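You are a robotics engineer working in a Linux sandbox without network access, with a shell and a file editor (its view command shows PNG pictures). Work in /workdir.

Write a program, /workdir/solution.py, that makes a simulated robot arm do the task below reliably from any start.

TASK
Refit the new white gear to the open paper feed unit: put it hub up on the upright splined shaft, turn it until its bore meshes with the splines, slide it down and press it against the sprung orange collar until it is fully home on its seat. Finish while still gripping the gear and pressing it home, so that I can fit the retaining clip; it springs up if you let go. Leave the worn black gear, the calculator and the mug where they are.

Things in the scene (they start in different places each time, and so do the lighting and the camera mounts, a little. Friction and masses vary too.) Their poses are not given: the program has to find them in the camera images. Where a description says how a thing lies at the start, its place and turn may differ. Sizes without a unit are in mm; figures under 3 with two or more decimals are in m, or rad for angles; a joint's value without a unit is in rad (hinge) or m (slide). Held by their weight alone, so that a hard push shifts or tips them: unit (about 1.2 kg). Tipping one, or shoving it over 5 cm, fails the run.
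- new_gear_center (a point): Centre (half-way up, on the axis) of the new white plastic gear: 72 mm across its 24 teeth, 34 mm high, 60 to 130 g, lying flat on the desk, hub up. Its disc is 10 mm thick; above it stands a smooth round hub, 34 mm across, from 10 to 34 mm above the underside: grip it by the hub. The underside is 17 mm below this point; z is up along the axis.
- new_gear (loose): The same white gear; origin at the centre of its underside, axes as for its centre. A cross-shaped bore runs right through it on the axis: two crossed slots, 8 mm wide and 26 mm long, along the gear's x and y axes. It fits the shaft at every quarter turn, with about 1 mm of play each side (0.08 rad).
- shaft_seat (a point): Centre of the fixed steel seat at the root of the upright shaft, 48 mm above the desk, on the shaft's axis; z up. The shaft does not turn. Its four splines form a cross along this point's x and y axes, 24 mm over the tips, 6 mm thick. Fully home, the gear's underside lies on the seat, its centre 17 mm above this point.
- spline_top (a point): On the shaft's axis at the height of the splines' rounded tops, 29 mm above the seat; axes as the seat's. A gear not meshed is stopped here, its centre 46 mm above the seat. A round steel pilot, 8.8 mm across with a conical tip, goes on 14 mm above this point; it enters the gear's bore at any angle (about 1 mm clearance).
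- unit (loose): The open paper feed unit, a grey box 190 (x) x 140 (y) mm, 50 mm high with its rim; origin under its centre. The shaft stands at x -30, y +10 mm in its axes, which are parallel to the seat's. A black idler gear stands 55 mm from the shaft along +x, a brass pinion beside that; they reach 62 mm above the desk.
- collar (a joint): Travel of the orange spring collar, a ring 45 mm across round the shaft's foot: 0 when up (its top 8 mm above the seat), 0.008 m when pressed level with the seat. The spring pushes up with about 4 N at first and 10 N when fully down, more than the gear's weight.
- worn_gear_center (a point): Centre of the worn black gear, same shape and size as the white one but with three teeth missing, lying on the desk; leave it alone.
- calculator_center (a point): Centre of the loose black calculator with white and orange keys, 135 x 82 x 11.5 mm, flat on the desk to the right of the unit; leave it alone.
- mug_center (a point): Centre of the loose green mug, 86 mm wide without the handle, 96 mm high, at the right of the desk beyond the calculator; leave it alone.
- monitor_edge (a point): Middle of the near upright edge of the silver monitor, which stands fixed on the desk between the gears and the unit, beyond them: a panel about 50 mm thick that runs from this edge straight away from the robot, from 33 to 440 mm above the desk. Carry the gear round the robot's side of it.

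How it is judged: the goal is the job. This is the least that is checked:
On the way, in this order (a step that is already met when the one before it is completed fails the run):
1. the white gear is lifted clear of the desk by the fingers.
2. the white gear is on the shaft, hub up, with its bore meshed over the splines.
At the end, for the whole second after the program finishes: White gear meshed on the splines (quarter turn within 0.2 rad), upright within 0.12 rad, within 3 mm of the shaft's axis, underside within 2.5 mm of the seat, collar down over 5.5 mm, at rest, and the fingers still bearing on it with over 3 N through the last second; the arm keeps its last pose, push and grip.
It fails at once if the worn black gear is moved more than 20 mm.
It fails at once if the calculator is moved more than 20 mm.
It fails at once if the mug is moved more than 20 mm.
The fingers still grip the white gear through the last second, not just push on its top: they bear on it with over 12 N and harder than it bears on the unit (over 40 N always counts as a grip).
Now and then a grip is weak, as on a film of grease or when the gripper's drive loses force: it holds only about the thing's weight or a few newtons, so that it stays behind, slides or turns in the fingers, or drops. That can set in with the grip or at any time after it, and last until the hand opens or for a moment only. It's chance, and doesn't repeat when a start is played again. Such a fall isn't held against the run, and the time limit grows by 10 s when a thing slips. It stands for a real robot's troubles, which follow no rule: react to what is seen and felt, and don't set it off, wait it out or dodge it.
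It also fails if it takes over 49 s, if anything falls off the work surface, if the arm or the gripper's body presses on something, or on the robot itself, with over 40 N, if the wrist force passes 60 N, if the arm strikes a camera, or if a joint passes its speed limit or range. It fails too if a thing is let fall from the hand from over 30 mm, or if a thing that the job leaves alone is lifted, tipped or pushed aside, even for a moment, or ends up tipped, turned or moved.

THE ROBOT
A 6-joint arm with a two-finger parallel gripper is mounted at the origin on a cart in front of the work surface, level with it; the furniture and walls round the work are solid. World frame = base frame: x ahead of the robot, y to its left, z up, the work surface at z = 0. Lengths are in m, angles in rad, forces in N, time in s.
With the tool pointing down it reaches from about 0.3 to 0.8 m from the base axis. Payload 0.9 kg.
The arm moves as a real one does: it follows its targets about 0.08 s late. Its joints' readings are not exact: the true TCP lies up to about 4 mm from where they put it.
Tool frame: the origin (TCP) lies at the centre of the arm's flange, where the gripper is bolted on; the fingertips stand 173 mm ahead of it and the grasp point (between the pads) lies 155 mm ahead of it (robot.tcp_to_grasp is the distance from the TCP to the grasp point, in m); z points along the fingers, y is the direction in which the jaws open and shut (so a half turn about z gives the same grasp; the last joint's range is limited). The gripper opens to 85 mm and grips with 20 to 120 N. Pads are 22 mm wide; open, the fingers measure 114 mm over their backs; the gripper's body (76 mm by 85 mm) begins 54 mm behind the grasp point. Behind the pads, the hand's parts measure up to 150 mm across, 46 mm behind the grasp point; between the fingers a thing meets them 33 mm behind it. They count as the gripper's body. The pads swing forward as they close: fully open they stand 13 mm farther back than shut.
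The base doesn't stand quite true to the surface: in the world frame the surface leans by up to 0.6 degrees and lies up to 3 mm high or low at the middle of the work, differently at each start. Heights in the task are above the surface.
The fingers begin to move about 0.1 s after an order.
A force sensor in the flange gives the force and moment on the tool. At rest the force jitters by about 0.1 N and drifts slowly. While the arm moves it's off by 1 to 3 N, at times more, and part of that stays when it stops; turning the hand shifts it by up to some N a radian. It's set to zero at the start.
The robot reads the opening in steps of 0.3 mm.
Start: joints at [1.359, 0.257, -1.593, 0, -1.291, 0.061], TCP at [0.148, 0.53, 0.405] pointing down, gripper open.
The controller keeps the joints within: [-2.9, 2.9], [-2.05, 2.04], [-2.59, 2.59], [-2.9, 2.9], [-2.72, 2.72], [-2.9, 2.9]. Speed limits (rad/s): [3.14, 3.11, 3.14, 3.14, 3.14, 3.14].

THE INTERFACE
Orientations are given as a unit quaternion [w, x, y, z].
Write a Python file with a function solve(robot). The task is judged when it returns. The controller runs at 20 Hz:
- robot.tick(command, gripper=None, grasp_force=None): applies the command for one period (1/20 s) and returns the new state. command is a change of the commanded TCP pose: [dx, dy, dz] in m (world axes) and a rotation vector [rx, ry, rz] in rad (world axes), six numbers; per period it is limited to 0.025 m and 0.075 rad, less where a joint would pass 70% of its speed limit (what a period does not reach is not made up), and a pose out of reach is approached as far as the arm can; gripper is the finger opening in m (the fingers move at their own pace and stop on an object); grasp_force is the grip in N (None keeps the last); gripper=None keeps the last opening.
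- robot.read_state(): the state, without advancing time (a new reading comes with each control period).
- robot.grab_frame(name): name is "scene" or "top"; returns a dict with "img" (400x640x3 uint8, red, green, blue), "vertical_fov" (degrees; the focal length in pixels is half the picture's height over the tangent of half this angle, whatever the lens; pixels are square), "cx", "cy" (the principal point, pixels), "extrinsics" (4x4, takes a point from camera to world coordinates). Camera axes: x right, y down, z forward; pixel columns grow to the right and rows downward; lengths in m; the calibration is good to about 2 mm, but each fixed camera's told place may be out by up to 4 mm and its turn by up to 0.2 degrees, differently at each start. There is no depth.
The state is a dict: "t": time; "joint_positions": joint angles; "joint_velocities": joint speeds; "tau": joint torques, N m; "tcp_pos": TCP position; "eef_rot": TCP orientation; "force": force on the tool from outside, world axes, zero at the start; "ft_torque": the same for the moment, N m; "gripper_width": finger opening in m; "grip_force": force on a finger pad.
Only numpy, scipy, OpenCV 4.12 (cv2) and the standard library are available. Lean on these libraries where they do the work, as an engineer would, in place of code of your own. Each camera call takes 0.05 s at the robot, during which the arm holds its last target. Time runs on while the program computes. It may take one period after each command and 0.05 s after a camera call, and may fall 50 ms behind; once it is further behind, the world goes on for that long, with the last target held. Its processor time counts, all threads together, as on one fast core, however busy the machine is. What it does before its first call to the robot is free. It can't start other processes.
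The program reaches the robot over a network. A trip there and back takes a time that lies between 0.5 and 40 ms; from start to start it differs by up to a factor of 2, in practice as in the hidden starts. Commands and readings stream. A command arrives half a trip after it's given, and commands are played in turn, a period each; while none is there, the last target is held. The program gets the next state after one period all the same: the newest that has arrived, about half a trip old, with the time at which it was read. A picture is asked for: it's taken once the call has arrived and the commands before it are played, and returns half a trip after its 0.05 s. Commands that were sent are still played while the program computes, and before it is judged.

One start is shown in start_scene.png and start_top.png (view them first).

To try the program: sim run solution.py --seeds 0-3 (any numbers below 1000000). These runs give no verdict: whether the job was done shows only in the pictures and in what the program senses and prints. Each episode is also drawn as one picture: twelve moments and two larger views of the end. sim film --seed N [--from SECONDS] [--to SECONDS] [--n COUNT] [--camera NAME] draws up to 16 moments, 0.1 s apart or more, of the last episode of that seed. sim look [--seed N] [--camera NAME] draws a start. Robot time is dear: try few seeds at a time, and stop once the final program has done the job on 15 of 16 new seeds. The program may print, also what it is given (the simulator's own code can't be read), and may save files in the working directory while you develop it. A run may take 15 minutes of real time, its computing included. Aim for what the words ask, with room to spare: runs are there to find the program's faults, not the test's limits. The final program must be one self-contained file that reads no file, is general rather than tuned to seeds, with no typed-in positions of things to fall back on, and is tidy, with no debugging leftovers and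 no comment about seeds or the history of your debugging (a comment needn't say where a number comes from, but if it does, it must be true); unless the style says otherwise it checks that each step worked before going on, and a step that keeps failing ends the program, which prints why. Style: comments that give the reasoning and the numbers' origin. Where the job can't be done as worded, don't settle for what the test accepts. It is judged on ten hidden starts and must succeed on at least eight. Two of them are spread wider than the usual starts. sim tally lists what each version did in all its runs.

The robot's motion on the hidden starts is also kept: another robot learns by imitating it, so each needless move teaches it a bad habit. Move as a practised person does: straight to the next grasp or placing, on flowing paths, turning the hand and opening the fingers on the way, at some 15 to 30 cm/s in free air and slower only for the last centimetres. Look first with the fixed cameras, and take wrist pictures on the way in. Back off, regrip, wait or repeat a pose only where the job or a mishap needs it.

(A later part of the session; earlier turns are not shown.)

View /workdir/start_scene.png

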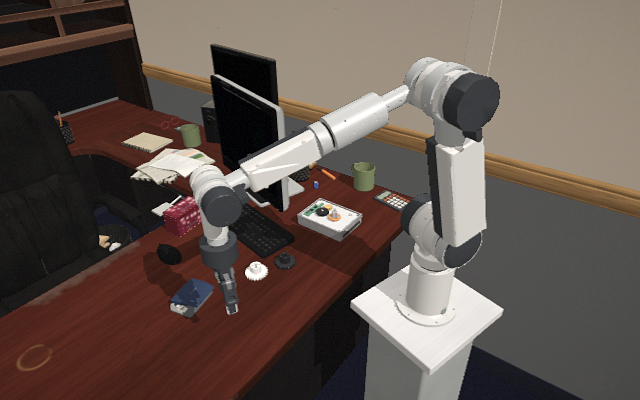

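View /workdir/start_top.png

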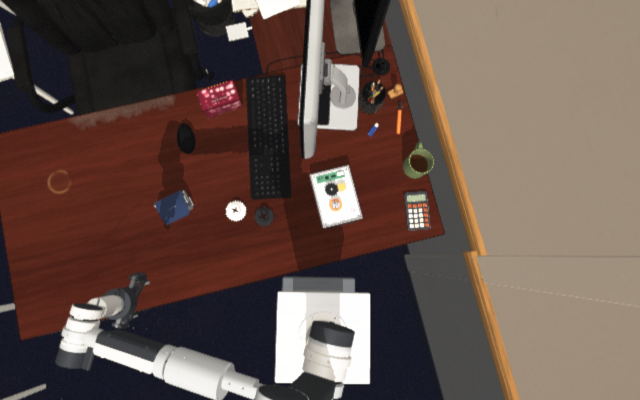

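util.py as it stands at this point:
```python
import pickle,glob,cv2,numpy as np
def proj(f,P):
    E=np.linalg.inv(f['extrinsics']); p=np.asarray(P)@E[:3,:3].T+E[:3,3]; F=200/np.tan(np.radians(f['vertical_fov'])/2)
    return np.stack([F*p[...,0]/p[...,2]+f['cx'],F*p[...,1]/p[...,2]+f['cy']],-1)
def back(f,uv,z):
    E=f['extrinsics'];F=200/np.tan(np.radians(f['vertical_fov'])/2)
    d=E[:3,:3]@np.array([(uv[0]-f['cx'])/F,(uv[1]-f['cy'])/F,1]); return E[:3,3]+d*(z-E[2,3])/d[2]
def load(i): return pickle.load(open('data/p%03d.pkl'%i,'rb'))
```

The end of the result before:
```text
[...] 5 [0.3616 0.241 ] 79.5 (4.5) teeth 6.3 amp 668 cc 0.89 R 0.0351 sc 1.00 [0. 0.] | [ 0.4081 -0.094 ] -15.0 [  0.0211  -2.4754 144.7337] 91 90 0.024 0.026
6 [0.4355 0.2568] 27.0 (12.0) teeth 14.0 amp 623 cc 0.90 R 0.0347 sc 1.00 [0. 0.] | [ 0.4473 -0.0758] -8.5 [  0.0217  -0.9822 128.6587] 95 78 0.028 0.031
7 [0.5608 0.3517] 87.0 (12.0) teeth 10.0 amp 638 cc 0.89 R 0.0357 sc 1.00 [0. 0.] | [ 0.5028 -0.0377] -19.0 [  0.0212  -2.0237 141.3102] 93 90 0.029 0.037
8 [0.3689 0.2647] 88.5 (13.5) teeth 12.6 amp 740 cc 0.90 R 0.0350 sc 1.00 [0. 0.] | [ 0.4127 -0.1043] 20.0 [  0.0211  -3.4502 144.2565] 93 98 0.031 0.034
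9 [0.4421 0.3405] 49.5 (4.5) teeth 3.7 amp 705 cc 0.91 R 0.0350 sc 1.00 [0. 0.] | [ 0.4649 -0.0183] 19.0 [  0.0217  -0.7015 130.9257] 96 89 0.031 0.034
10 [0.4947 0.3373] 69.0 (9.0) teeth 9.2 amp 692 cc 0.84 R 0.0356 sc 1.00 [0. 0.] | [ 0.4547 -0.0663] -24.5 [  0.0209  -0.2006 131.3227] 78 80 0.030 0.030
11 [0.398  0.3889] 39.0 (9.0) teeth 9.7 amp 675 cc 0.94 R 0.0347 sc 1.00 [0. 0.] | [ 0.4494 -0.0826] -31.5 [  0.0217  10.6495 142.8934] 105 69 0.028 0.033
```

```bash
cd /workdir; cat > exp_body.py <<'E'
import pickle,glob
from scipy.spatial.transform import Rotation as Rot
from scipy.interpolate import BSpline
def wrap(a,p=2*np.pi): return (a+p/2)%p-p/2
class Arm:
    def __init__(s,r):
        s.r=r; s.s=r.read_state(); s.p=s.s['tcp_pos'].copy(); R=Rot.from_quat(s.s['eef_rot'],scalar_first=True).as_matrix()
        s.yaw=np.arctan2(R[1,0],R[0,0]); s.log=[]; s.pics=[]; s.tag=''
    def step(s,p=None,yaw=None,**k):
        p=s.p if p is None else np.array(p); yaw=s.yaw if yaw is None else yaw
        s.s=s.r.tick([*(p-s.p),0,0,yaw-s.yaw],**k); s.p=p; s.yaw=yaw; s.log.append((s.tag,p,yaw,s.s))
    def snap(s):
        s.pics.append((s.tag,{n:s.r.grab_frame(n) for n in('scene','top')},s.r.read_state()))
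    def move(s,pts,yaw=None,v=.25,**k):
        P=np.array([s.p,*pts]); d=min(3,len(P)-1); kn=np.r_[[0]*d,np.linspace(0,1,len(P)-d+1),[1]*d]
        C=BSpline(kn,P,d)(np.linspace(0,1,200)); L=np.r_[0,np.cumsum(np.linalg.norm(np.diff(C,axis=0),axis=1))]
        n=max(8,int(1.5*L[-1]/v*20)); y0=s.yaw; yaw=y0 if yaw is None else yaw
        n=max(n,int(abs(yaw-y0)*1.5/.06))
        for t in np.arange(1,n+1)/n:
            u=t*t*(3-2*t); s.step([np.interp(u*L[-1],L,C[:,i]) for i in range(3)],y0+u*(yaw-y0),**k)
    def wait(s,n,**k):
        for _ in range(n): s.step(**k)
def solve(robot):
    a=Arm(robot); a.snap(); v=View(a.pics[0][1]['top'])
    g,ga,_=find_gear(v); u,ua,_=find_unit(v)
    y1=np.radians(-41); y0=np.radians(60); y1=y0+(y1-y0)+wrap(ua-ga-(y1-y0),np.pi/2)
    print(g,ga,u,ua,y0,y1)
    try:
        a.tag='reach'; a.move([[*(g*.9+a.p[:2]*.1),.36],[*g,.3],[*g,.24]],y0,gripper=.056); a.wait(4); a.snap()
        a.move([[*g,.188]],v=.1); a.tag='pre';a.wait(4); a.snap()
        a.tag='close'; a.wait(16,gripper=0,grasp_force=60); a.snap()
        a.tag='lift'; a.move([[*g,.26]],v=.2); a.wait(8); a.snap()
        a.tag='mid'; a.move([[.42,.2,.29]],(y0+y1)/2); a.wait(6); a.snap()
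        a.tag='mid2'; a.move([[.42,.1,.30]],y1); a.wait(6); a.snap()
        a.tag='hover'; a.move([[*u,.295]],y1); a.wait(10); a.snap()
        f0=np.mean([l[3]['force'] for l in a.log[-5:]],0); a.tag='down'
        for i in range(150):
            f=a.s['force']-f0
            if np.linalg.norm(f)>8: break
            a.step(a.p-[0,0,.0005])
        a.tag='hold'; a.wait(20); a.snap()
        print(a.p,a.s)
    finally:
        pickle.dump((a.log,a.pics,(g,ga,u,ua)),open('data/e%03d.pkl'%len(glob.glob('data/e*.pkl')),'wb'))
E
cat vis.py exp_body.py > exp.py; sim run exp.py --seeds 1-3
```

```text
seed 1: ran (16.52 s)
  peaks (forces smoothed over 0.04 s; joint_speed as a share of its limit): {'wrist_N': 15.77, 'joint_speed': 0.3}
  printed:
    [0.48275198 0.3959919 ] 1.3089969389957472 [ 0.46110186 -0.06587292] 0.5323254218582705 1.0471975511965976 -1.3002702927357757
    [ 0.46110186 -0.06587292  0.2655    ] {'t': 15.125, 'joint_positions': array([-7.01428052e-02,  2.17578609e-01, -1.97438456e+00, -1.16929777e-03,
           -9.49398832e-01,  1.23017225e+00]), 'joint_velocities': array([ 4.98553032e-05,  4.86271144e-04, -2.88386169e-03, -3.10105023e-04,
            2.13843140e-03, -1.90691987e-03]), 'tau': array([ 5.32543924, -2.41002895,  3.09249677,  1.44827119,  1.18738424,
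           -0.25641087]), 'tcp_pos': array([ 0.46134395, -0.06592334,  0.26698392]), 'eef_rot': array([ 3.34445394e-04,  7.96194307e-01, -6.05040813e-01,  3.56999703e-04]), 'force': array([-10.00599487,   5.5755156 ,  15.33396086]), 'ft_torque': array([-0.40911238,  0.2567671 , -0.18159289]), 'grip_force': 66.00152423743566, 'gripper_width': 0.030805}
seed 2: ran (17.22 s)
  peaks (forces smoothed over 0.04 s; joint_speed as a share of its limit): {'wrist_N': 16.01, 'joint_speed': 0.32}
  printed:
    [0.4576901  0.33425701] 0.4188790204786391 [ 0.54708    -0.03483354] -0.4799655442984406 1.0471975511965976 -1.4224433403753787
    [ 0.54708    -0.03483354  0.261     ] {'t': 15.825, 'joint_positions': array([-2.32709462e-03,  3.97966019e-01, -1.74721496e+00,  6.29594684e-05,
           -9.96671111e-01,  1.41984022e+00]), 'joint_velocities': array([-0.00130596,  0.0009523 , -0.00203006,  0.00054461,  0.00144979,
           -0.00033192]), 'tau': array([ 4.12898134, -8.47372792,  5.61491235, -1.27694173,  2.37791508,
           -0.22222216]), 'tcp_pos': array([ 0.54718021, -0.03456632,  0.26247012]), 'eef_rot': array([ 6.43669300e-05,  7.57643899e-01, -6.52668143e-01, -1.15681333e-04]), 'force': array([-8.10436604,  2.47550812, 12.45048386]), 'ft_torque': array([ 0.28706891,  0.92469182, -0.0430455 ]), 'grip_force': 60.68004435393959, 'gripper_width': 0.03172}
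seed 3: ran (17.83 s)
  peaks (forces smoothed over 0.04 s; joint_speed as a share of its limit): {'wrist_N': 16.38, 'joint_speed': 0.31}
  printed:
    [0.49892161 0.36823722] 0.7853981633974483 [ 0.44921721 -0.13294074] 0.09599310885968812 1.0471975511965976 -1.213003830136059
    [ 0.44921721 -0.13294074  0.257     ] {'t': 16.425, 'joint_positions': array([-2.16337663e-01,  2.36444362e-01, -1.97328182e+00, -1.27718560e-04,
           -9.31899060e-01,  9.96610358e-01]), 'joint_velocities': array([ 0.00105547,  0.0012827 , -0.00036121,  0.00039816,  0.00143545,
           -0.00076272]), 'tau': array([ 4.88934029, -4.3059301 ,  4.7929975 , -1.26944317,  1.8697177 ,
           -0.14079745]), 'tcp_pos': array([ 0.44940809, -0.13287845,  0.25856345]), 'eef_rot': array([ 5.36082103e-05,  8.21684547e-01, -5.69942544e-01,  4.42454921e-06]), 'force': array([-4.34632692, -2.01282586, 11.95664987]), 'ft_torque': array([ 0.25053676,  0.58341312, -0.00077482]), 'grip_force': 6.161718282237416, 'gripper_width': 0.0}
seed 1 drawn, picture: /workdir/pics/film_15_1.png
seed 2 drawn, picture: /workdir/pics/film_15_2.png
seed 3 drawn, picture: /workdir/pics/film_15_3.png
3 run
```

View /workdir/pics/film_15_3.png

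```bash
cd /workdir; cat > plot.py <<'E'
import pickle,sys,numpy as np
np.set_printoptions(precision=2,suppress=True,linewidth=200,floatmode='fixed')
log,pics,inf=pickle.load(open(sys.argv[1],'rb'))
st=int(sys.argv[2]); 
for i,(tag,p,yaw,s) in enumerate(log):
    if i%st==0 or (len(sys.argv)>3 and tag in sys.argv[3:]): print('%-6s %.2f z%.1f'%(tag,s['t'],s['tcp_pos'][2]*1e3),(s['tcp_pos']-p)*1e3,s['force'],s['ft_torque']*1e3,'g%.1f w%.1f'%(s['grip_force'],s['gripper_width']*1e3))
E
python3 plot.py data/e000.pkl 5 close hold; python3 plot.py data/e002.pkl 5 close
cat > pv.py <<'E'
from util import *; import sys
for n in ('scene','top'):
  rows=[]
  for e in sys.argv[1:]:
    log,pics,inf=pickle.load(open(e,'rb')); T=[]
    for tag,fr,s in pics[2:]:
        f=fr[n]; x,y=proj(f,s['tcp_pos']-[0,0,.17]).astype(int)
        T.append(cv2.resize(f['img'][y-30:y+30,x-24:x+24,::-1],None,fx=5,fy=5,interpolation=cv2.INTER_NEAREST))
    rows.append(np.hstack(T))
  cv2.imwrite(f'pics/{n}.png',np.vstack(rows))
E
python3 pv.py data/e00[012].pkl
```

View /workdir/pics/scene.png

View /workdir/pics/top.png

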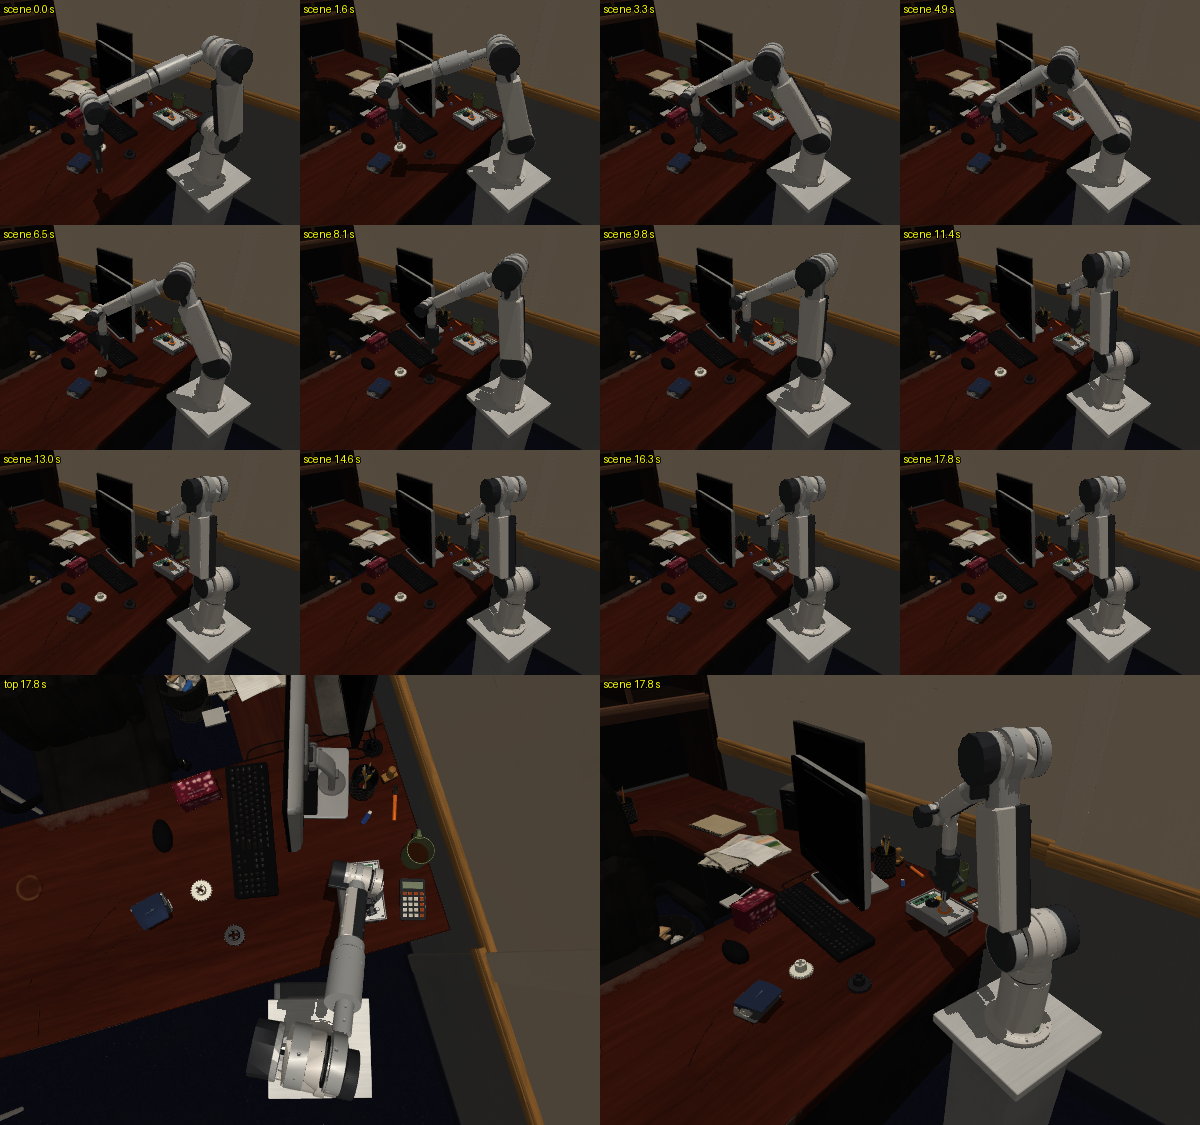

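```text
reach  0.15 z404.1 [-0.40  0.25  0.06] [-0.07  0.03  0.05] [-14.05   1.76   2.73] g0.0 w85.4
reach  0.40 z403.6 [-6.34  5.22  1.73] [-0.73  0.36 -0.18] [32.94 23.05 12.86] g0.0 w59.2
reach  0.65 z399.3 [-9.45  6.39  2.42] [-1.00  0.79  0.15] [4.94 8.63 4.46] g0.0 w56.1
reach  0.90 z392.2 [-12.09   7.88   3.35] [-0.05 -0.54  0.41] [24.35 17.58 -5.20] g0.0 w56.1
reach  1.15 z382.5 [-13.85   8.78   4.77] [-0.64 -0.74  1.05] [  7.71 -14.68  -5.23] g0.0 w56.1
reach  1.40 z371.9 [-14.57   8.53   9.21] [ 0.39 -1.04 -1.04] [11.10 11.35 -4.09] g0.0 w56.1
reach  1.65 z352.4 [-13.96   7.30   9.77] [-0.39 -0.21  0.21] [ -7.01 -17.76  -5.87] g0.0 w56.1
reach  1.90 z326.4 [-11.81   4.66  10.59] [-0.63 -0.65  1.61] [-22.61 -19.04 -15.25] g0.0 w56.1
reach  2.15 z293.3 [-5.64  2.05 11.63] [-0.26 -0.99 -0.04] [ -9.62 -51.13 -26.10] g0.0 w56.1
reach  2.40 z260.5 [0.29 1.35 8.93] [-0.51 -0.35  0.42] [-13.69 -25.94  -4.45] g0.0 w56.1
reach  2.65 z241.8 [0.02 0.54 1.75] [-0.07 -0.54 -0.28] [-8.70  1.57  3.29] g0.0 w56.1
reach  3.01 z240.7 [0.14 0.28 1.32] [-0.09 -0.85  0.45] [ -3.81   1.39 -17.91] g0.0 w56.1
reach  3.26 z229.6 [0.15 0.23 7.90] [-0.40 -0.98  0.04] [  4.89 -21.13 -16.77] g0.0 w56.1
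reach  3.51 z203.4 [-0.06  0.01  6.33] [ 0.17 -0.56  0.68] [  4.51   0.62 -18.09] g0.0 w56.1
pre    3.76 z188.1 [-0.14 -0.06  0.06] [-0.71 -0.46 -0.01] [11.24  6.18 -3.47] g0.0 w56.1
close  4.06 z187.9 [-0.07 -0.01 -0.11] [-0.34 -0.55  0.59] [ 13.37 -15.00 -33.57] g0.0 w56.1
close  4.11 z187.9 [-0.07  0.01 -0.10] [-0.41 -0.27  0.57] [ 10.74 -12.42 -13.85] g0.0 w56.1
close  4.16 z187.9 [-0.07 -0.01 -0.11] [-0.66 -0.46  0.53] [ 3.50 -5.80  1.59] g0.0 w50.0
close  4.21 z187.9 [-0.06 -0.01 -0.11] [-0.43 -0.45  0.51] [  0.99 -13.41   0.71] g0.0 w42.7
close  4.26 z187.9 [-0.07  0.02 -0.09] [-0.94 -0.45  0.68] [ 35.36  41.71 -10.75] g0.0 w35.4
close  4.31 z188.2 [0.06 0.05 0.19] [-1.82 -1.10 18.24] [-149.59  355.35    8.77] g57.8 w31.7
close  4.36 z188.2 [0.05 0.06 0.21] [-1.54 -1.29 16.37] [-189.64  301.96  -17.94] g58.0 w31.7
close  4.41 z188.2 [0.06 0.06 0.23] [-1.57 -1.29 16.55] [-173.74  307.06   -5.61] g58.0 w31.7
close  4.46 z188.2 [0.05 0.07 0.22] [-1.72 -1.33 16.49] [-189.73  302.68   -3.56] g58.0 w31.7
close  4.51 z188.2 [0.04 0.06 0.21] [-1.53 -1.15 16.32] [-190.62  314.54    4.96] g58.0 w31.7
close  4.56 z188.2 [0.05 0.06 0.22] [-1.62 -1.30 16.43] [-195.50  301.06   -9.70] g58.0 w31.7
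close  4.61 z188.2 [0.04 0.05 0.21] [-1.58 -1.34 16.40] [-200.72  302.70   -8.48] g58.0 w31.7
close  4.66 z188.2 [0.05 0.07 0.22] [-1.49 -1.15 16.46] [-183.15  302.18   -6.16] g58.0 w31.7
close  4.71 z188.2 [0.06 0.06 0.23] [-1.67 -1.19 16.42] [-184.26  302.93  -18.05] g58.0 w31.7
close  4.76 z188.2 [0.06 0.05 0.22] [-1.52 -1.36 16.31] [-183.43  304.87  -17.07] g58.0 w31.7
close  4.81 z188.2 [0.05 0.07 0.22] [-1.57 -0.96 16.09] [-176.39  304.53  -14.88] g58.0 w31.7
lift   4.96 z188.2 [ 0.05  0.07 -1.78] [-1.31 -1.03 14.35] [-157.93  218.54   -5.11] g58.1 w31.7
lift   5.21 z215.2 [ -1.64  -1.32 -19.42] [-0.44 -1.28 -2.60] [ 12.27  -2.51 -15.85] g59.5 w31.7
lift   5.46 z258.7 [-0.51 -0.39 -1.28] [-0.38 -0.68 -0.31] [28.93 -1.62 -2.23] g59.5 w31.7
lift   5.71 z260.3 [-0.34 -0.25  0.34] [-0.07 -0.79 -0.97] [ 10.65   6.14 -10.09] g59.5 w31.7
mid    6.07 z260.8 [ 1.29  3.37 -0.00] [-0.81 -0.23 -1.09] [ 44.71   2.38 -21.62] g59.5 w31.7
mid    6.32 z263.7 [ 2.80  8.10 -1.54] [-0.56 -0.34 -1.04] [19.96  8.59 -9.91] g59.5 w31.7
mid    6.57 z270.3 [ 3.52 10.33 -1.74] [ 0.09 -0.55 -1.72] [ 22.43 -20.10 -34.44] g59.5 w31.7
mid    6.82 z277.9 [ 3.64 10.36 -1.49] [ 0.20 -0.37 -0.38] [ -7.27 -13.30 -12.06] g59.5 w31.7
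mid    7.07 z285.1 [ 3.38  8.37 -0.76] [-2.37 -0.95 -1.14] [ -5.30   2.54 -30.40] g59.5 w31.7
mid    7.32 z290.0 [2.58 4.19 0.41] [-3.72 -1.54 -1.28] [-23.23 -23.35 -30.07] g59.5 w31.7
mid    7.57 z290.7 [0.92 0.40 0.73] [-2.83 -0.86 -0.95] [ 11.50 -33.52 -42.46] g59.5 w31.7
mid2   7.92 z290.6 [0.19 1.27 0.44] [-2.85 -1.02 -1.14] [ 16.83 -30.25 -27.92] g59.5 w31.7
mid2   8.17 z291.4 [-0.14  5.32 -0.01] [-2.66 -1.37 -1.16] [ 28.86 -38.39 -33.19] g59.5 w31.7
mid2   8.42 z293.4 [-0.11  7.31 -0.14] [-2.66 -0.99 -1.22] [ 16.26 -44.79 -30.31] g59.5 w31.7
mid2   8.67 z295.9 [-0.06  7.65 -0.11] [-3.23  0.48 -1.30] [ -6.37 -18.55 -17.10] g59.5 w31.7
mid2   8.92 z298.3 [-0.04  6.37  0.04] [-4.23  0.47 -1.47] [-30.83 -29.99 -32.37] g59.5 w31.7
mid2   9.17 z300.1 [0.01 3.46 0.37] [-3.84 -0.10 -1.52] [-33.15 -14.51 -14.21] g59.5 w31.7
mid2   9.42 z300.7 [0.04 0.13 0.69] [-4.37  1.10 -1.11] [-23.10 -29.62 -30.45] g59.5 w31.7
hover  9.77 z300.7 [-0.73  0.95  0.71] [-3.98  1.57 -0.97] [ 15.74  -8.75 -26.10] g59.5 w31.7
hover  10.02 z300.9 [-10.23   9.76   1.80] [-5.13  2.19 -0.11] [ 33.87   4.71 -19.68] g59.5 w31.7
hover  10.27 z299.0 [-13.21  12.86   1.47] [-3.96  0.35 -0.83] [ -3.54 -24.74 -28.57] g59.5 w31.7
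hover  10.52 z297.0 [-11.42  10.52   1.08] [-3.49  1.43 -1.20] [-26.61 -39.12 -37.93] g59.5 w31.7
hover  10.77 z295.3 [-4.43  2.75  0.29] [-3.49  0.46 -1.14] [-46.02 -83.75 -18.95] g59.5 w31.7
hover  11.02 z295.1 [-0.39 -0.78  0.10] [-4.45  0.77 -1.21] [ -2.39 -41.19 -30.99] g59.5 w31.7
hover  11.27 z295.4 [-0.17 -0.79  0.35] [-4.10  0.70 -1.12] [ -6.25 -34.58  -7.37] g59.5 w31.7
down   11.62 z295.5 [-0.02 -0.09  2.46] [-3.91  0.90 -1.09] [-15.09 -30.30 -30.13] g59.5 w31.7
down   11.88 z293.3 [0.96 0.09 2.81] [-3.78  0.84 -0.65] [ -6.12 -18.98 -13.34] g59.5 w31.7
down   12.12 z289.8 [0.43 0.11 1.76] [-3.75  0.81 -1.18] [ -1.34 -21.19 -29.29] g59.5 w31.7
down   12.38 z286.9 [0.15 0.10 1.36] [-3.79  1.07 -0.88] [  3.14 -26.57 -25.12] g59.5 w31.7
down   12.62 z284.3 [0.07 0.11 1.26] [-4.07  0.64 -0.69] [  2.20 -47.34 -11.52] g59.5 w31.7
down   12.88 z281.7 [0.05 0.10 1.23] [-4.25  0.98 -0.58] [ -7.49 -34.85  -0.24] g59.5 w31.7
down   13.12 z279.2 [0.05 0.11 1.24] [-3.95  1.05 -0.56] [ -5.93 -18.18 -20.05] g59.5 w31.7
down   13.38 z276.7 [0.05 0.11 1.24] [-3.84  0.86 -0.90] [-17.28 -36.24 -19.60] g59.5 w31.7
down   13.62 z274.2 [0.05 0.11 1.24] [-4.03  0.76 -0.61] [ -1.36 -34.52 -26.00] g59.5 w31.7
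down   13.88 z271.7 [0.02 0.11 1.23] [-4.18  1.07 -0.54] [-4.49 37.69 -4.50] g59.5 w31.7
down   14.12 z269.3 [0.02 0.10 1.33] [-4.66  1.25  0.39] [ 79.19 149.48 -30.75] g59.6 w31.7
down   14.38 z266.9 [0.04 0.11 1.41] [-5.19  1.57  2.23] [130.49 271.08 -12.21] g59.8 w31.7
down   14.62 z264.4 [0.04 0.13 1.42] [-5.99  2.33  3.99] [198.13 415.01 -25.56] g59.9 w31.7
hold   14.88 z262.5 [0.10 0.23 1.48] [-7.96  2.89 12.43] [366.94 871.45 -37.80] g60.7 w31.7
hold   14.93 z262.5 [0.11 0.27 1.47] [-8.24  2.40 12.13] [268.01 919.54 -42.23] g60.7 w31.7
hold   14.97 z262.5 [0.11 0.26 1.48] [-8.18  2.14 12.31] [289.85 913.57 -37.52] g60.7 w31.7
hold   15.03 z262.5 [0.11 0.27 1.48] [-8.31  2.53 12.16] [287.41 933.68 -52.29] g60.7 w31.7
hold   15.07 z262.5 [0.11 0.29 1.47] [-8.28  2.46 12.29] [283.99 933.92 -37.60] g60.7 w31.7
hold   15.12 z262.5 [0.11 0.28 1.46] [-8.22  2.47 12.31] [287.66 936.05 -20.71] g60.7 w31.7
hold   15.18 z262.5 [0.12 0.26 1.47] [-8.27  2.64 12.07] [293.17 924.88 -27.99] g60.7 w31.7
hold   15.22 z262.5 [0.11 0.27 1.48] [-8.12  2.34 12.20] [279.58 913.16 -34.62] g60.7 w31.7
hold   15.28 z262.5 [0.11 0.27 1.46] [-8.29  2.43 12.25] [268.88 922.60 -49.87] g60.7 w31.7
hold   15.32 z262.5 [0.11 0.27 1.48] [-8.17  2.59 12.48] [283.70 917.67 -38.82] g60.7 w31.7
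hold   15.38 z262.5 [0.11 0.27 1.48] [-8.34  2.53 12.19] [291.19 914.11 -53.81] g60.7 w31.7
hold   15.43 z262.5 [0.13 0.28 1.50] [-8.23  2.49 12.29] [279.92 911.10 -40.44] g60.7 w31.7
hold   15.47 z262.5 [0.12 0.28 1.49] [-8.40  2.43 12.41] [301.71 915.36 -31.05] g60.7 w31.7
hold   15.53 z262.5 [0.10 0.27 1.45] [-8.21  2.43 12.48] [267.44 929.19 -23.02] g60.7 w31.7
hold   15.57 z262.5 [0.11 0.27 1.48] [-8.36  2.55 12.25] [288.71 930.41 -27.60] g60.7 w31.7
hold   15.62 z262.5 [0.11 0.27 1.47] [-8.30  2.47 12.47] [287.76 923.07 -27.22] g60.7 w31.7
hold   15.68 z262.5 [0.12 0.28 1.48] [-8.13  2.55 12.42] [267.17 948.47 -43.52] g60.7 w31.7
hold   15.72 z262.5 [0.11 0.27 1.49] [-8.39  2.28 12.36] [269.53 932.24 -48.00] g60.7 w31.7
hold   15.78 z262.5 [0.11 0.26 1.47] [-8.15  2.49 12.12] [286.09 913.71 -32.38] g60.7 w31.7
hold   15.82 z262.5 [0.10 0.27 1.47] [-8.10  2.48 12.45] [287.07 924.69 -43.05] g60.7 w31.7
reach  0.15 z404.1 [-0.42  0.19  0.05] [ 0.04 -0.05 -0.12] [ 4.67 12.97  5.10] g0.0 w85.4
reach  0.40 z404.8 [-6.65  4.15  2.67] [-0.65  0.33 -0.16] [26.60 17.32 -4.57] g0.0 w59.2
reach  0.65 z400.1 [-9.92  5.01  2.62] [-0.36  0.23 -0.01] [-0.95  4.01 -1.42] g0.0 w56.1
reach  0.90 z393.9 [-12.81   6.00   3.70] [-0.13  1.06 -0.92] [ -5.85  19.08 -20.71] g0.0 w56.1
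reach  1.15 z387.8 [-15.05   6.30   7.79] [-0.66  0.37 -0.28] [-3.87  6.58 -4.24] g0.0 w56.1
reach  1.40 z372.7 [-16.67   5.16   6.26] [ 0.00 -0.57 -0.60] [-13.61  -1.92   1.76] g0.0 w56.1
reach  1.65 z356.5 [-16.10   4.92   7.83] [-0.93 -0.16  0.32] [ 9.91 -0.90 -2.65] g0.0 w56.1
reach  1.90 z335.0 [-13.80   3.87   9.78] [ 0.05 -1.11 -1.09] [-17.13  -4.27 -11.67] g0.0 w56.1
reach  2.15 z305.6 [-8.45  2.49 11.30] [-0.27 -0.35  0.59] [ -2.41  -4.49 -16.19] g0.0 w56.1
reach  2.40 z270.2 [-2.10  0.74  8.90] [ 0.15 -1.08  0.90] [-16.74  -9.88 -27.90] g0.0 w56.1
reach  2.65 z247.0 [0.54 1.05 5.10] [ 0.61 -0.16 -1.13] [ -2.20  10.47 -12.20] g0.0 w56.1
reach  2.90 z240.8 [0.12 0.53 0.85] [ 0.53 -0.60  0.08] [-3.77 -7.75  2.66] g0.0 w56.1
reach  3.26 z237.5 [0.24 0.34 6.62] [ 0.49 -0.68  0.52] [-26.91  -3.05  -5.76] g0.0 w56.1
reach  3.51 z213.8 [-0.01  0.06  7.51] [ 0.08 -0.29  0.38] [ 14.82 -15.75  -2.92] g0.0 w56.1
reach  3.76 z191.5 [-0.11 -0.03  2.85] [ 0.27 -0.20 -0.27] [ -7.83   1.04 -13.62] g0.0 w56.1
pre    4.01 z187.9 [-0.06 -0.01 -0.11] [ 0.15 -0.50  0.06] [ -9.68   7.15 -13.37] g0.0 w56.1
close  4.16 z187.9 [-0.08 -0.01 -0.14] [ 0.04 -0.55 -0.12] [-19.53  -2.35   1.04] g0.0 w56.1
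close  4.21 z187.9 [-0.07 -0.01 -0.13] [-0.11 -0.37 -0.13] [ 1.50 -0.59  4.97] g0.0 w56.1
close  4.26 z187.9 [-0.07 -0.00 -0.13] [ 0.11 -0.27 -0.29] [ 1.64 -7.64  9.45] g0.0 w50.0
close  4.31 z187.9 [-0.07  0.00 -0.11] [ 0.17 -0.53 -0.24] [-25.97 -11.10 -10.17] g0.0 w42.7
close  4.36 z187.9 [-0.10  0.01 -0.13] [-0.77  0.06  1.07] [194.92 325.75   4.27] g1.2 w35.4
close  4.41 z188.2 [0.04 0.07 0.22] [-1.71 -1.39 16.59] [-110.10  346.69  -45.86] g58.0 w32.0
close  4.46 z188.3 [0.04 0.07 0.25] [-1.97 -1.92 16.06] [-210.43  349.45  -30.92] g58.0 w32.0
close  4.51 z188.3 [0.03 0.07 0.25] [-1.66 -2.01 16.43] [-223.87  347.85  -26.89] g58.0 w32.0
close  4.56 z188.2 [0.02 0.06 0.16] [1.51 1.11 3.03] [  80.55 -154.33 -105.12] g59.1 w31.7
close  4.61 z188.0 [-0.08 -0.00 -0.03] [ 0.59  0.18 -0.22] [ 65.82 -45.74   7.19] g50.3 w31.1
close  4.66 z188.0 [-0.08 -0.00 -0.01] [ 0.09  0.16 -0.44] [ 35.51 -26.16   7.07] g18.8 w32.0
close  4.71 z188.0 [-0.09 -0.01 -0.04] [ 0.22  0.18 -1.02] [  7.68 -12.02  -7.75] g12.5 w32.3
close  4.76 z188.0 [-0.10 -0.02 -0.05] [ 0.01  0.14 -1.22] [  5.30 -13.09  -8.14] g11.4 w32.3
close  4.81 z187.9 [-0.10 -0.00 -0.05] [ 0.11 -0.20 -1.00] [-13.91 -12.80  -6.66] g11.2 w32.3
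close  4.86 z187.9 [-0.08 -0.02 -0.06] [-0.07 -0.16 -1.09] [-21.07  -9.58  10.42] g11.2 w32.3
close  4.91 z187.9 [-0.10 -0.02 -0.07] [-0.31 -0.06 -1.25] [-0.14  1.67 30.53] g11.2 w32.3
lift   5.22 z196.3 [ -1.31  -1.01 -17.07] [-0.28 -1.44 -3.01] [-28.59  31.45  -0.47] g8.5 w32.3
lift   5.47 z248.6 [-0.65 -0.49 -9.40] [-0.03 -0.08 -0.14] [4.02 2.97 8.10] g0.0 w0.6
lift   5.72 z261.2 [-0.30 -0.19  1.21] [ 0.41 -0.41 -0.29] [-4.44 -5.30 -3.00] g0.0 w0.0
mid    6.07 z261.7 [0.28 0.65 1.60] [ 0.07 -0.38 -0.75] [-12.22   4.06 -17.11] g0.0 w0.0
mid    6.32 z260.3 [ 4.23  8.70 -3.29] [ 0.02  0.39 -1.00] [15.00 -8.01 -6.66] g0.0 w0.0
mid    6.57 z266.9 [ 6.35 12.90 -3.32] [ 0.57  0.10 -0.06] [ -2.67 -16.99  -5.39] g0.0 w0.0
mid    6.82 z275.3 [ 6.85 13.71 -2.94] [ 0.61 -1.59 -0.34] [-28.95  -7.66  -7.06] g0.0 w0.0
mid    7.07 z283.3 [ 5.81 11.13 -1.97] [ 0.78 -2.36  0.25] [-43.49  12.04 -27.79] g0.0 w0.0
mid    7.32 z289.0 [ 3.17  5.17 -0.53] [-0.24 -2.45 -0.47] [-38.29  10.72 -13.75] g0.0 w0.0
mid    7.57 z290.3 [0.68 0.22 0.33] [ 0.41 -2.16 -0.88] [-19.45   9.48 -12.43] g0.0 w0.0
mid2   7.92 z290.5 [0.14 1.36 0.31] [ 0.27 -2.28 -0.22] [-17.34 -24.34 -33.54] g0.0 w0.0
mid2   8.18 z291.5 [-0.16  6.08 -0.11] [ 0.34 -2.67 -0.75] [-10.44  18.73 -28.55] g0.0 w0.0
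mid2   8.43 z293.7 [ 0.12  8.23 -0.23] [-0.20 -3.44 -0.06] [-24.78   5.14  -7.49] g0.0 w0.0
mid2   8.68 z296.4 [ 0.43  8.36 -0.17] [-0.53 -2.66  0.29] [-37.15  34.61 -21.90] g0.0 w0.0
mid2   8.93 z298.9 [0.49 6.36 0.07] [-0.57 -3.51 -0.42] [-38.23  27.17  -6.77] g0.0 w0.0
mid2   9.18 z300.5 [0.55 2.37 0.51] [-1.23 -3.26  0.01] [-51.22  15.99  -2.50] g0.0 w0.0
mid2   9.43 z300.7 [0.23 0.27 0.65] [-1.80 -2.78 -0.33] [-25.29  15.55 -15.30] g0.0 w0.0
hover  9.78 z300.4 [-0.62  5.66  0.58] [-1.66 -2.05 -0.10] [17.55 17.82 -8.64] g0.0 w0.0
hover  10.03 z299.8 [-1.94 13.83  0.77] [-1.85 -1.68 -0.83] [-4.48 23.24 -3.78] g0.0 w0.0
hover  10.28 z299.3 [-4.35 17.34  1.55] [-1.07 -3.34 -0.18] [-35.76  38.32 -21.52] g0.0 w0.0
hover  10.53 z298.0 [-5.07 16.75  1.52] [-2.01 -2.79 -0.50] [-45.63  22.06  -6.52] g0.0 w0.0
hover  10.78 z296.7 [-4.22 11.42  1.31] [-1.94 -2.87 -1.49] [-61.13  12.17 -34.17] g0.0 w0.0
hover  11.03 z295.9 [-1.70  1.50  0.88] [-1.51 -3.59 -0.22] [-86.51  21.22 -16.36] g0.0 w0.0
hover  11.28 z295.7 [-0.57 -0.39  0.73] [-1.61 -2.93 -0.43] [-36.70  21.19 -23.01] g0.0 w0.0
hover  11.53 z295.6 [-0.26 -0.46  0.59] [-1.51 -2.95 -0.65] [-35.12  28.23 -12.06] g0.0 w0.0
down   11.88 z294.3 [ 0.07 -0.09  1.84] [-1.58 -3.01 -0.40] [-17.49  29.73 -16.62] g0.0 w0.0
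down   12.12 z292.5 [ 1.11 -0.15  2.50] [-1.54 -3.03 -0.19] [-42.04  23.92  -9.94] g0.0 w0.0
down   12.38 z289.1 [0.32 0.05 1.56] [-1.74 -3.09 -0.03] [-49.20  25.90 -26.92] g0.0 w0.0
down   12.62 z286.3 [0.12 0.09 1.33] [-1.52 -3.43 -0.31] [-22.83  44.53 -16.07] g0.0 w0.0
down   12.88 z283.8 [0.05 0.11 1.26] [-1.65 -2.95 -0.09] [-33.64  29.41 -42.47] g0.0 w0.0
down   13.12 z281.2 [0.04 0.10 1.24] [-1.83 -3.32 -0.02] [-36.89  28.77  -1.63] g0.0 w0.0
down   13.38 z278.7 [0.04 0.11 1.24] [-1.17 -3.16  0.13] [-41.05  18.62 -15.41] g0.0 w0.0
down   13.62 z276.2 [0.04 0.13 1.23] [-1.27 -3.29 -0.35] [-49.74  37.12 -28.53] g0.0 w0.0
down   13.88 z273.7 [0.03 0.10 1.24] [-1.61 -3.32 -0.25] [-29.66  15.49 -15.07] g0.0 w0.0
down   14.12 z271.2 [0.03 0.12 1.23] [-1.71 -2.72 -0.07] [-30.57  14.57 -28.40] g0.0 w0.0
down   14.38 z268.7 [0.03 0.11 1.23] [-1.46 -2.86 -0.04] [-28.32  15.25 -14.36] g0.0 w0.0
down   14.62 z266.2 [0.03 0.10 1.24] [-1.66 -3.16 -0.19] [-27.40  28.84 -18.19] g0.0 w0.0
down   14.88 z263.7 [0.03 0.11 1.23] [-1.73 -3.14 -0.16] [-26.08  20.21 -15.43] g0.0 w0.0
down   15.12 z261.2 [0.04 0.11 1.24] [-1.55 -3.50 -0.09] [-59.77  30.53 -30.16] g0.0 w0.0
down   15.38 z258.9 [0.08 0.10 1.38] [-2.19 -2.80  5.47] [ 22.33 207.94 -21.80] g2.7 w0.0
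hold   15.62 z258.6 [0.19 0.05 1.57] [-4.12 -1.92 12.33] [245.32 588.14 -19.40] g6.2 w0.0
hold   15.88 z258.6 [0.20 0.06 1.58] [-4.19 -2.01 12.04] [252.54 586.39   6.35] g6.2 w0.0
hold   16.12 z258.6 [0.18 0.06 1.56] [-3.97 -1.98 12.19] [242.86 586.71  -8.14] g6.2 w0.0
hold   16.38 z258.6 [0.19 0.05 1.57] [-4.17 -1.93 12.28] [228.45 591.87 -27.07] g6.2 w0.0
```

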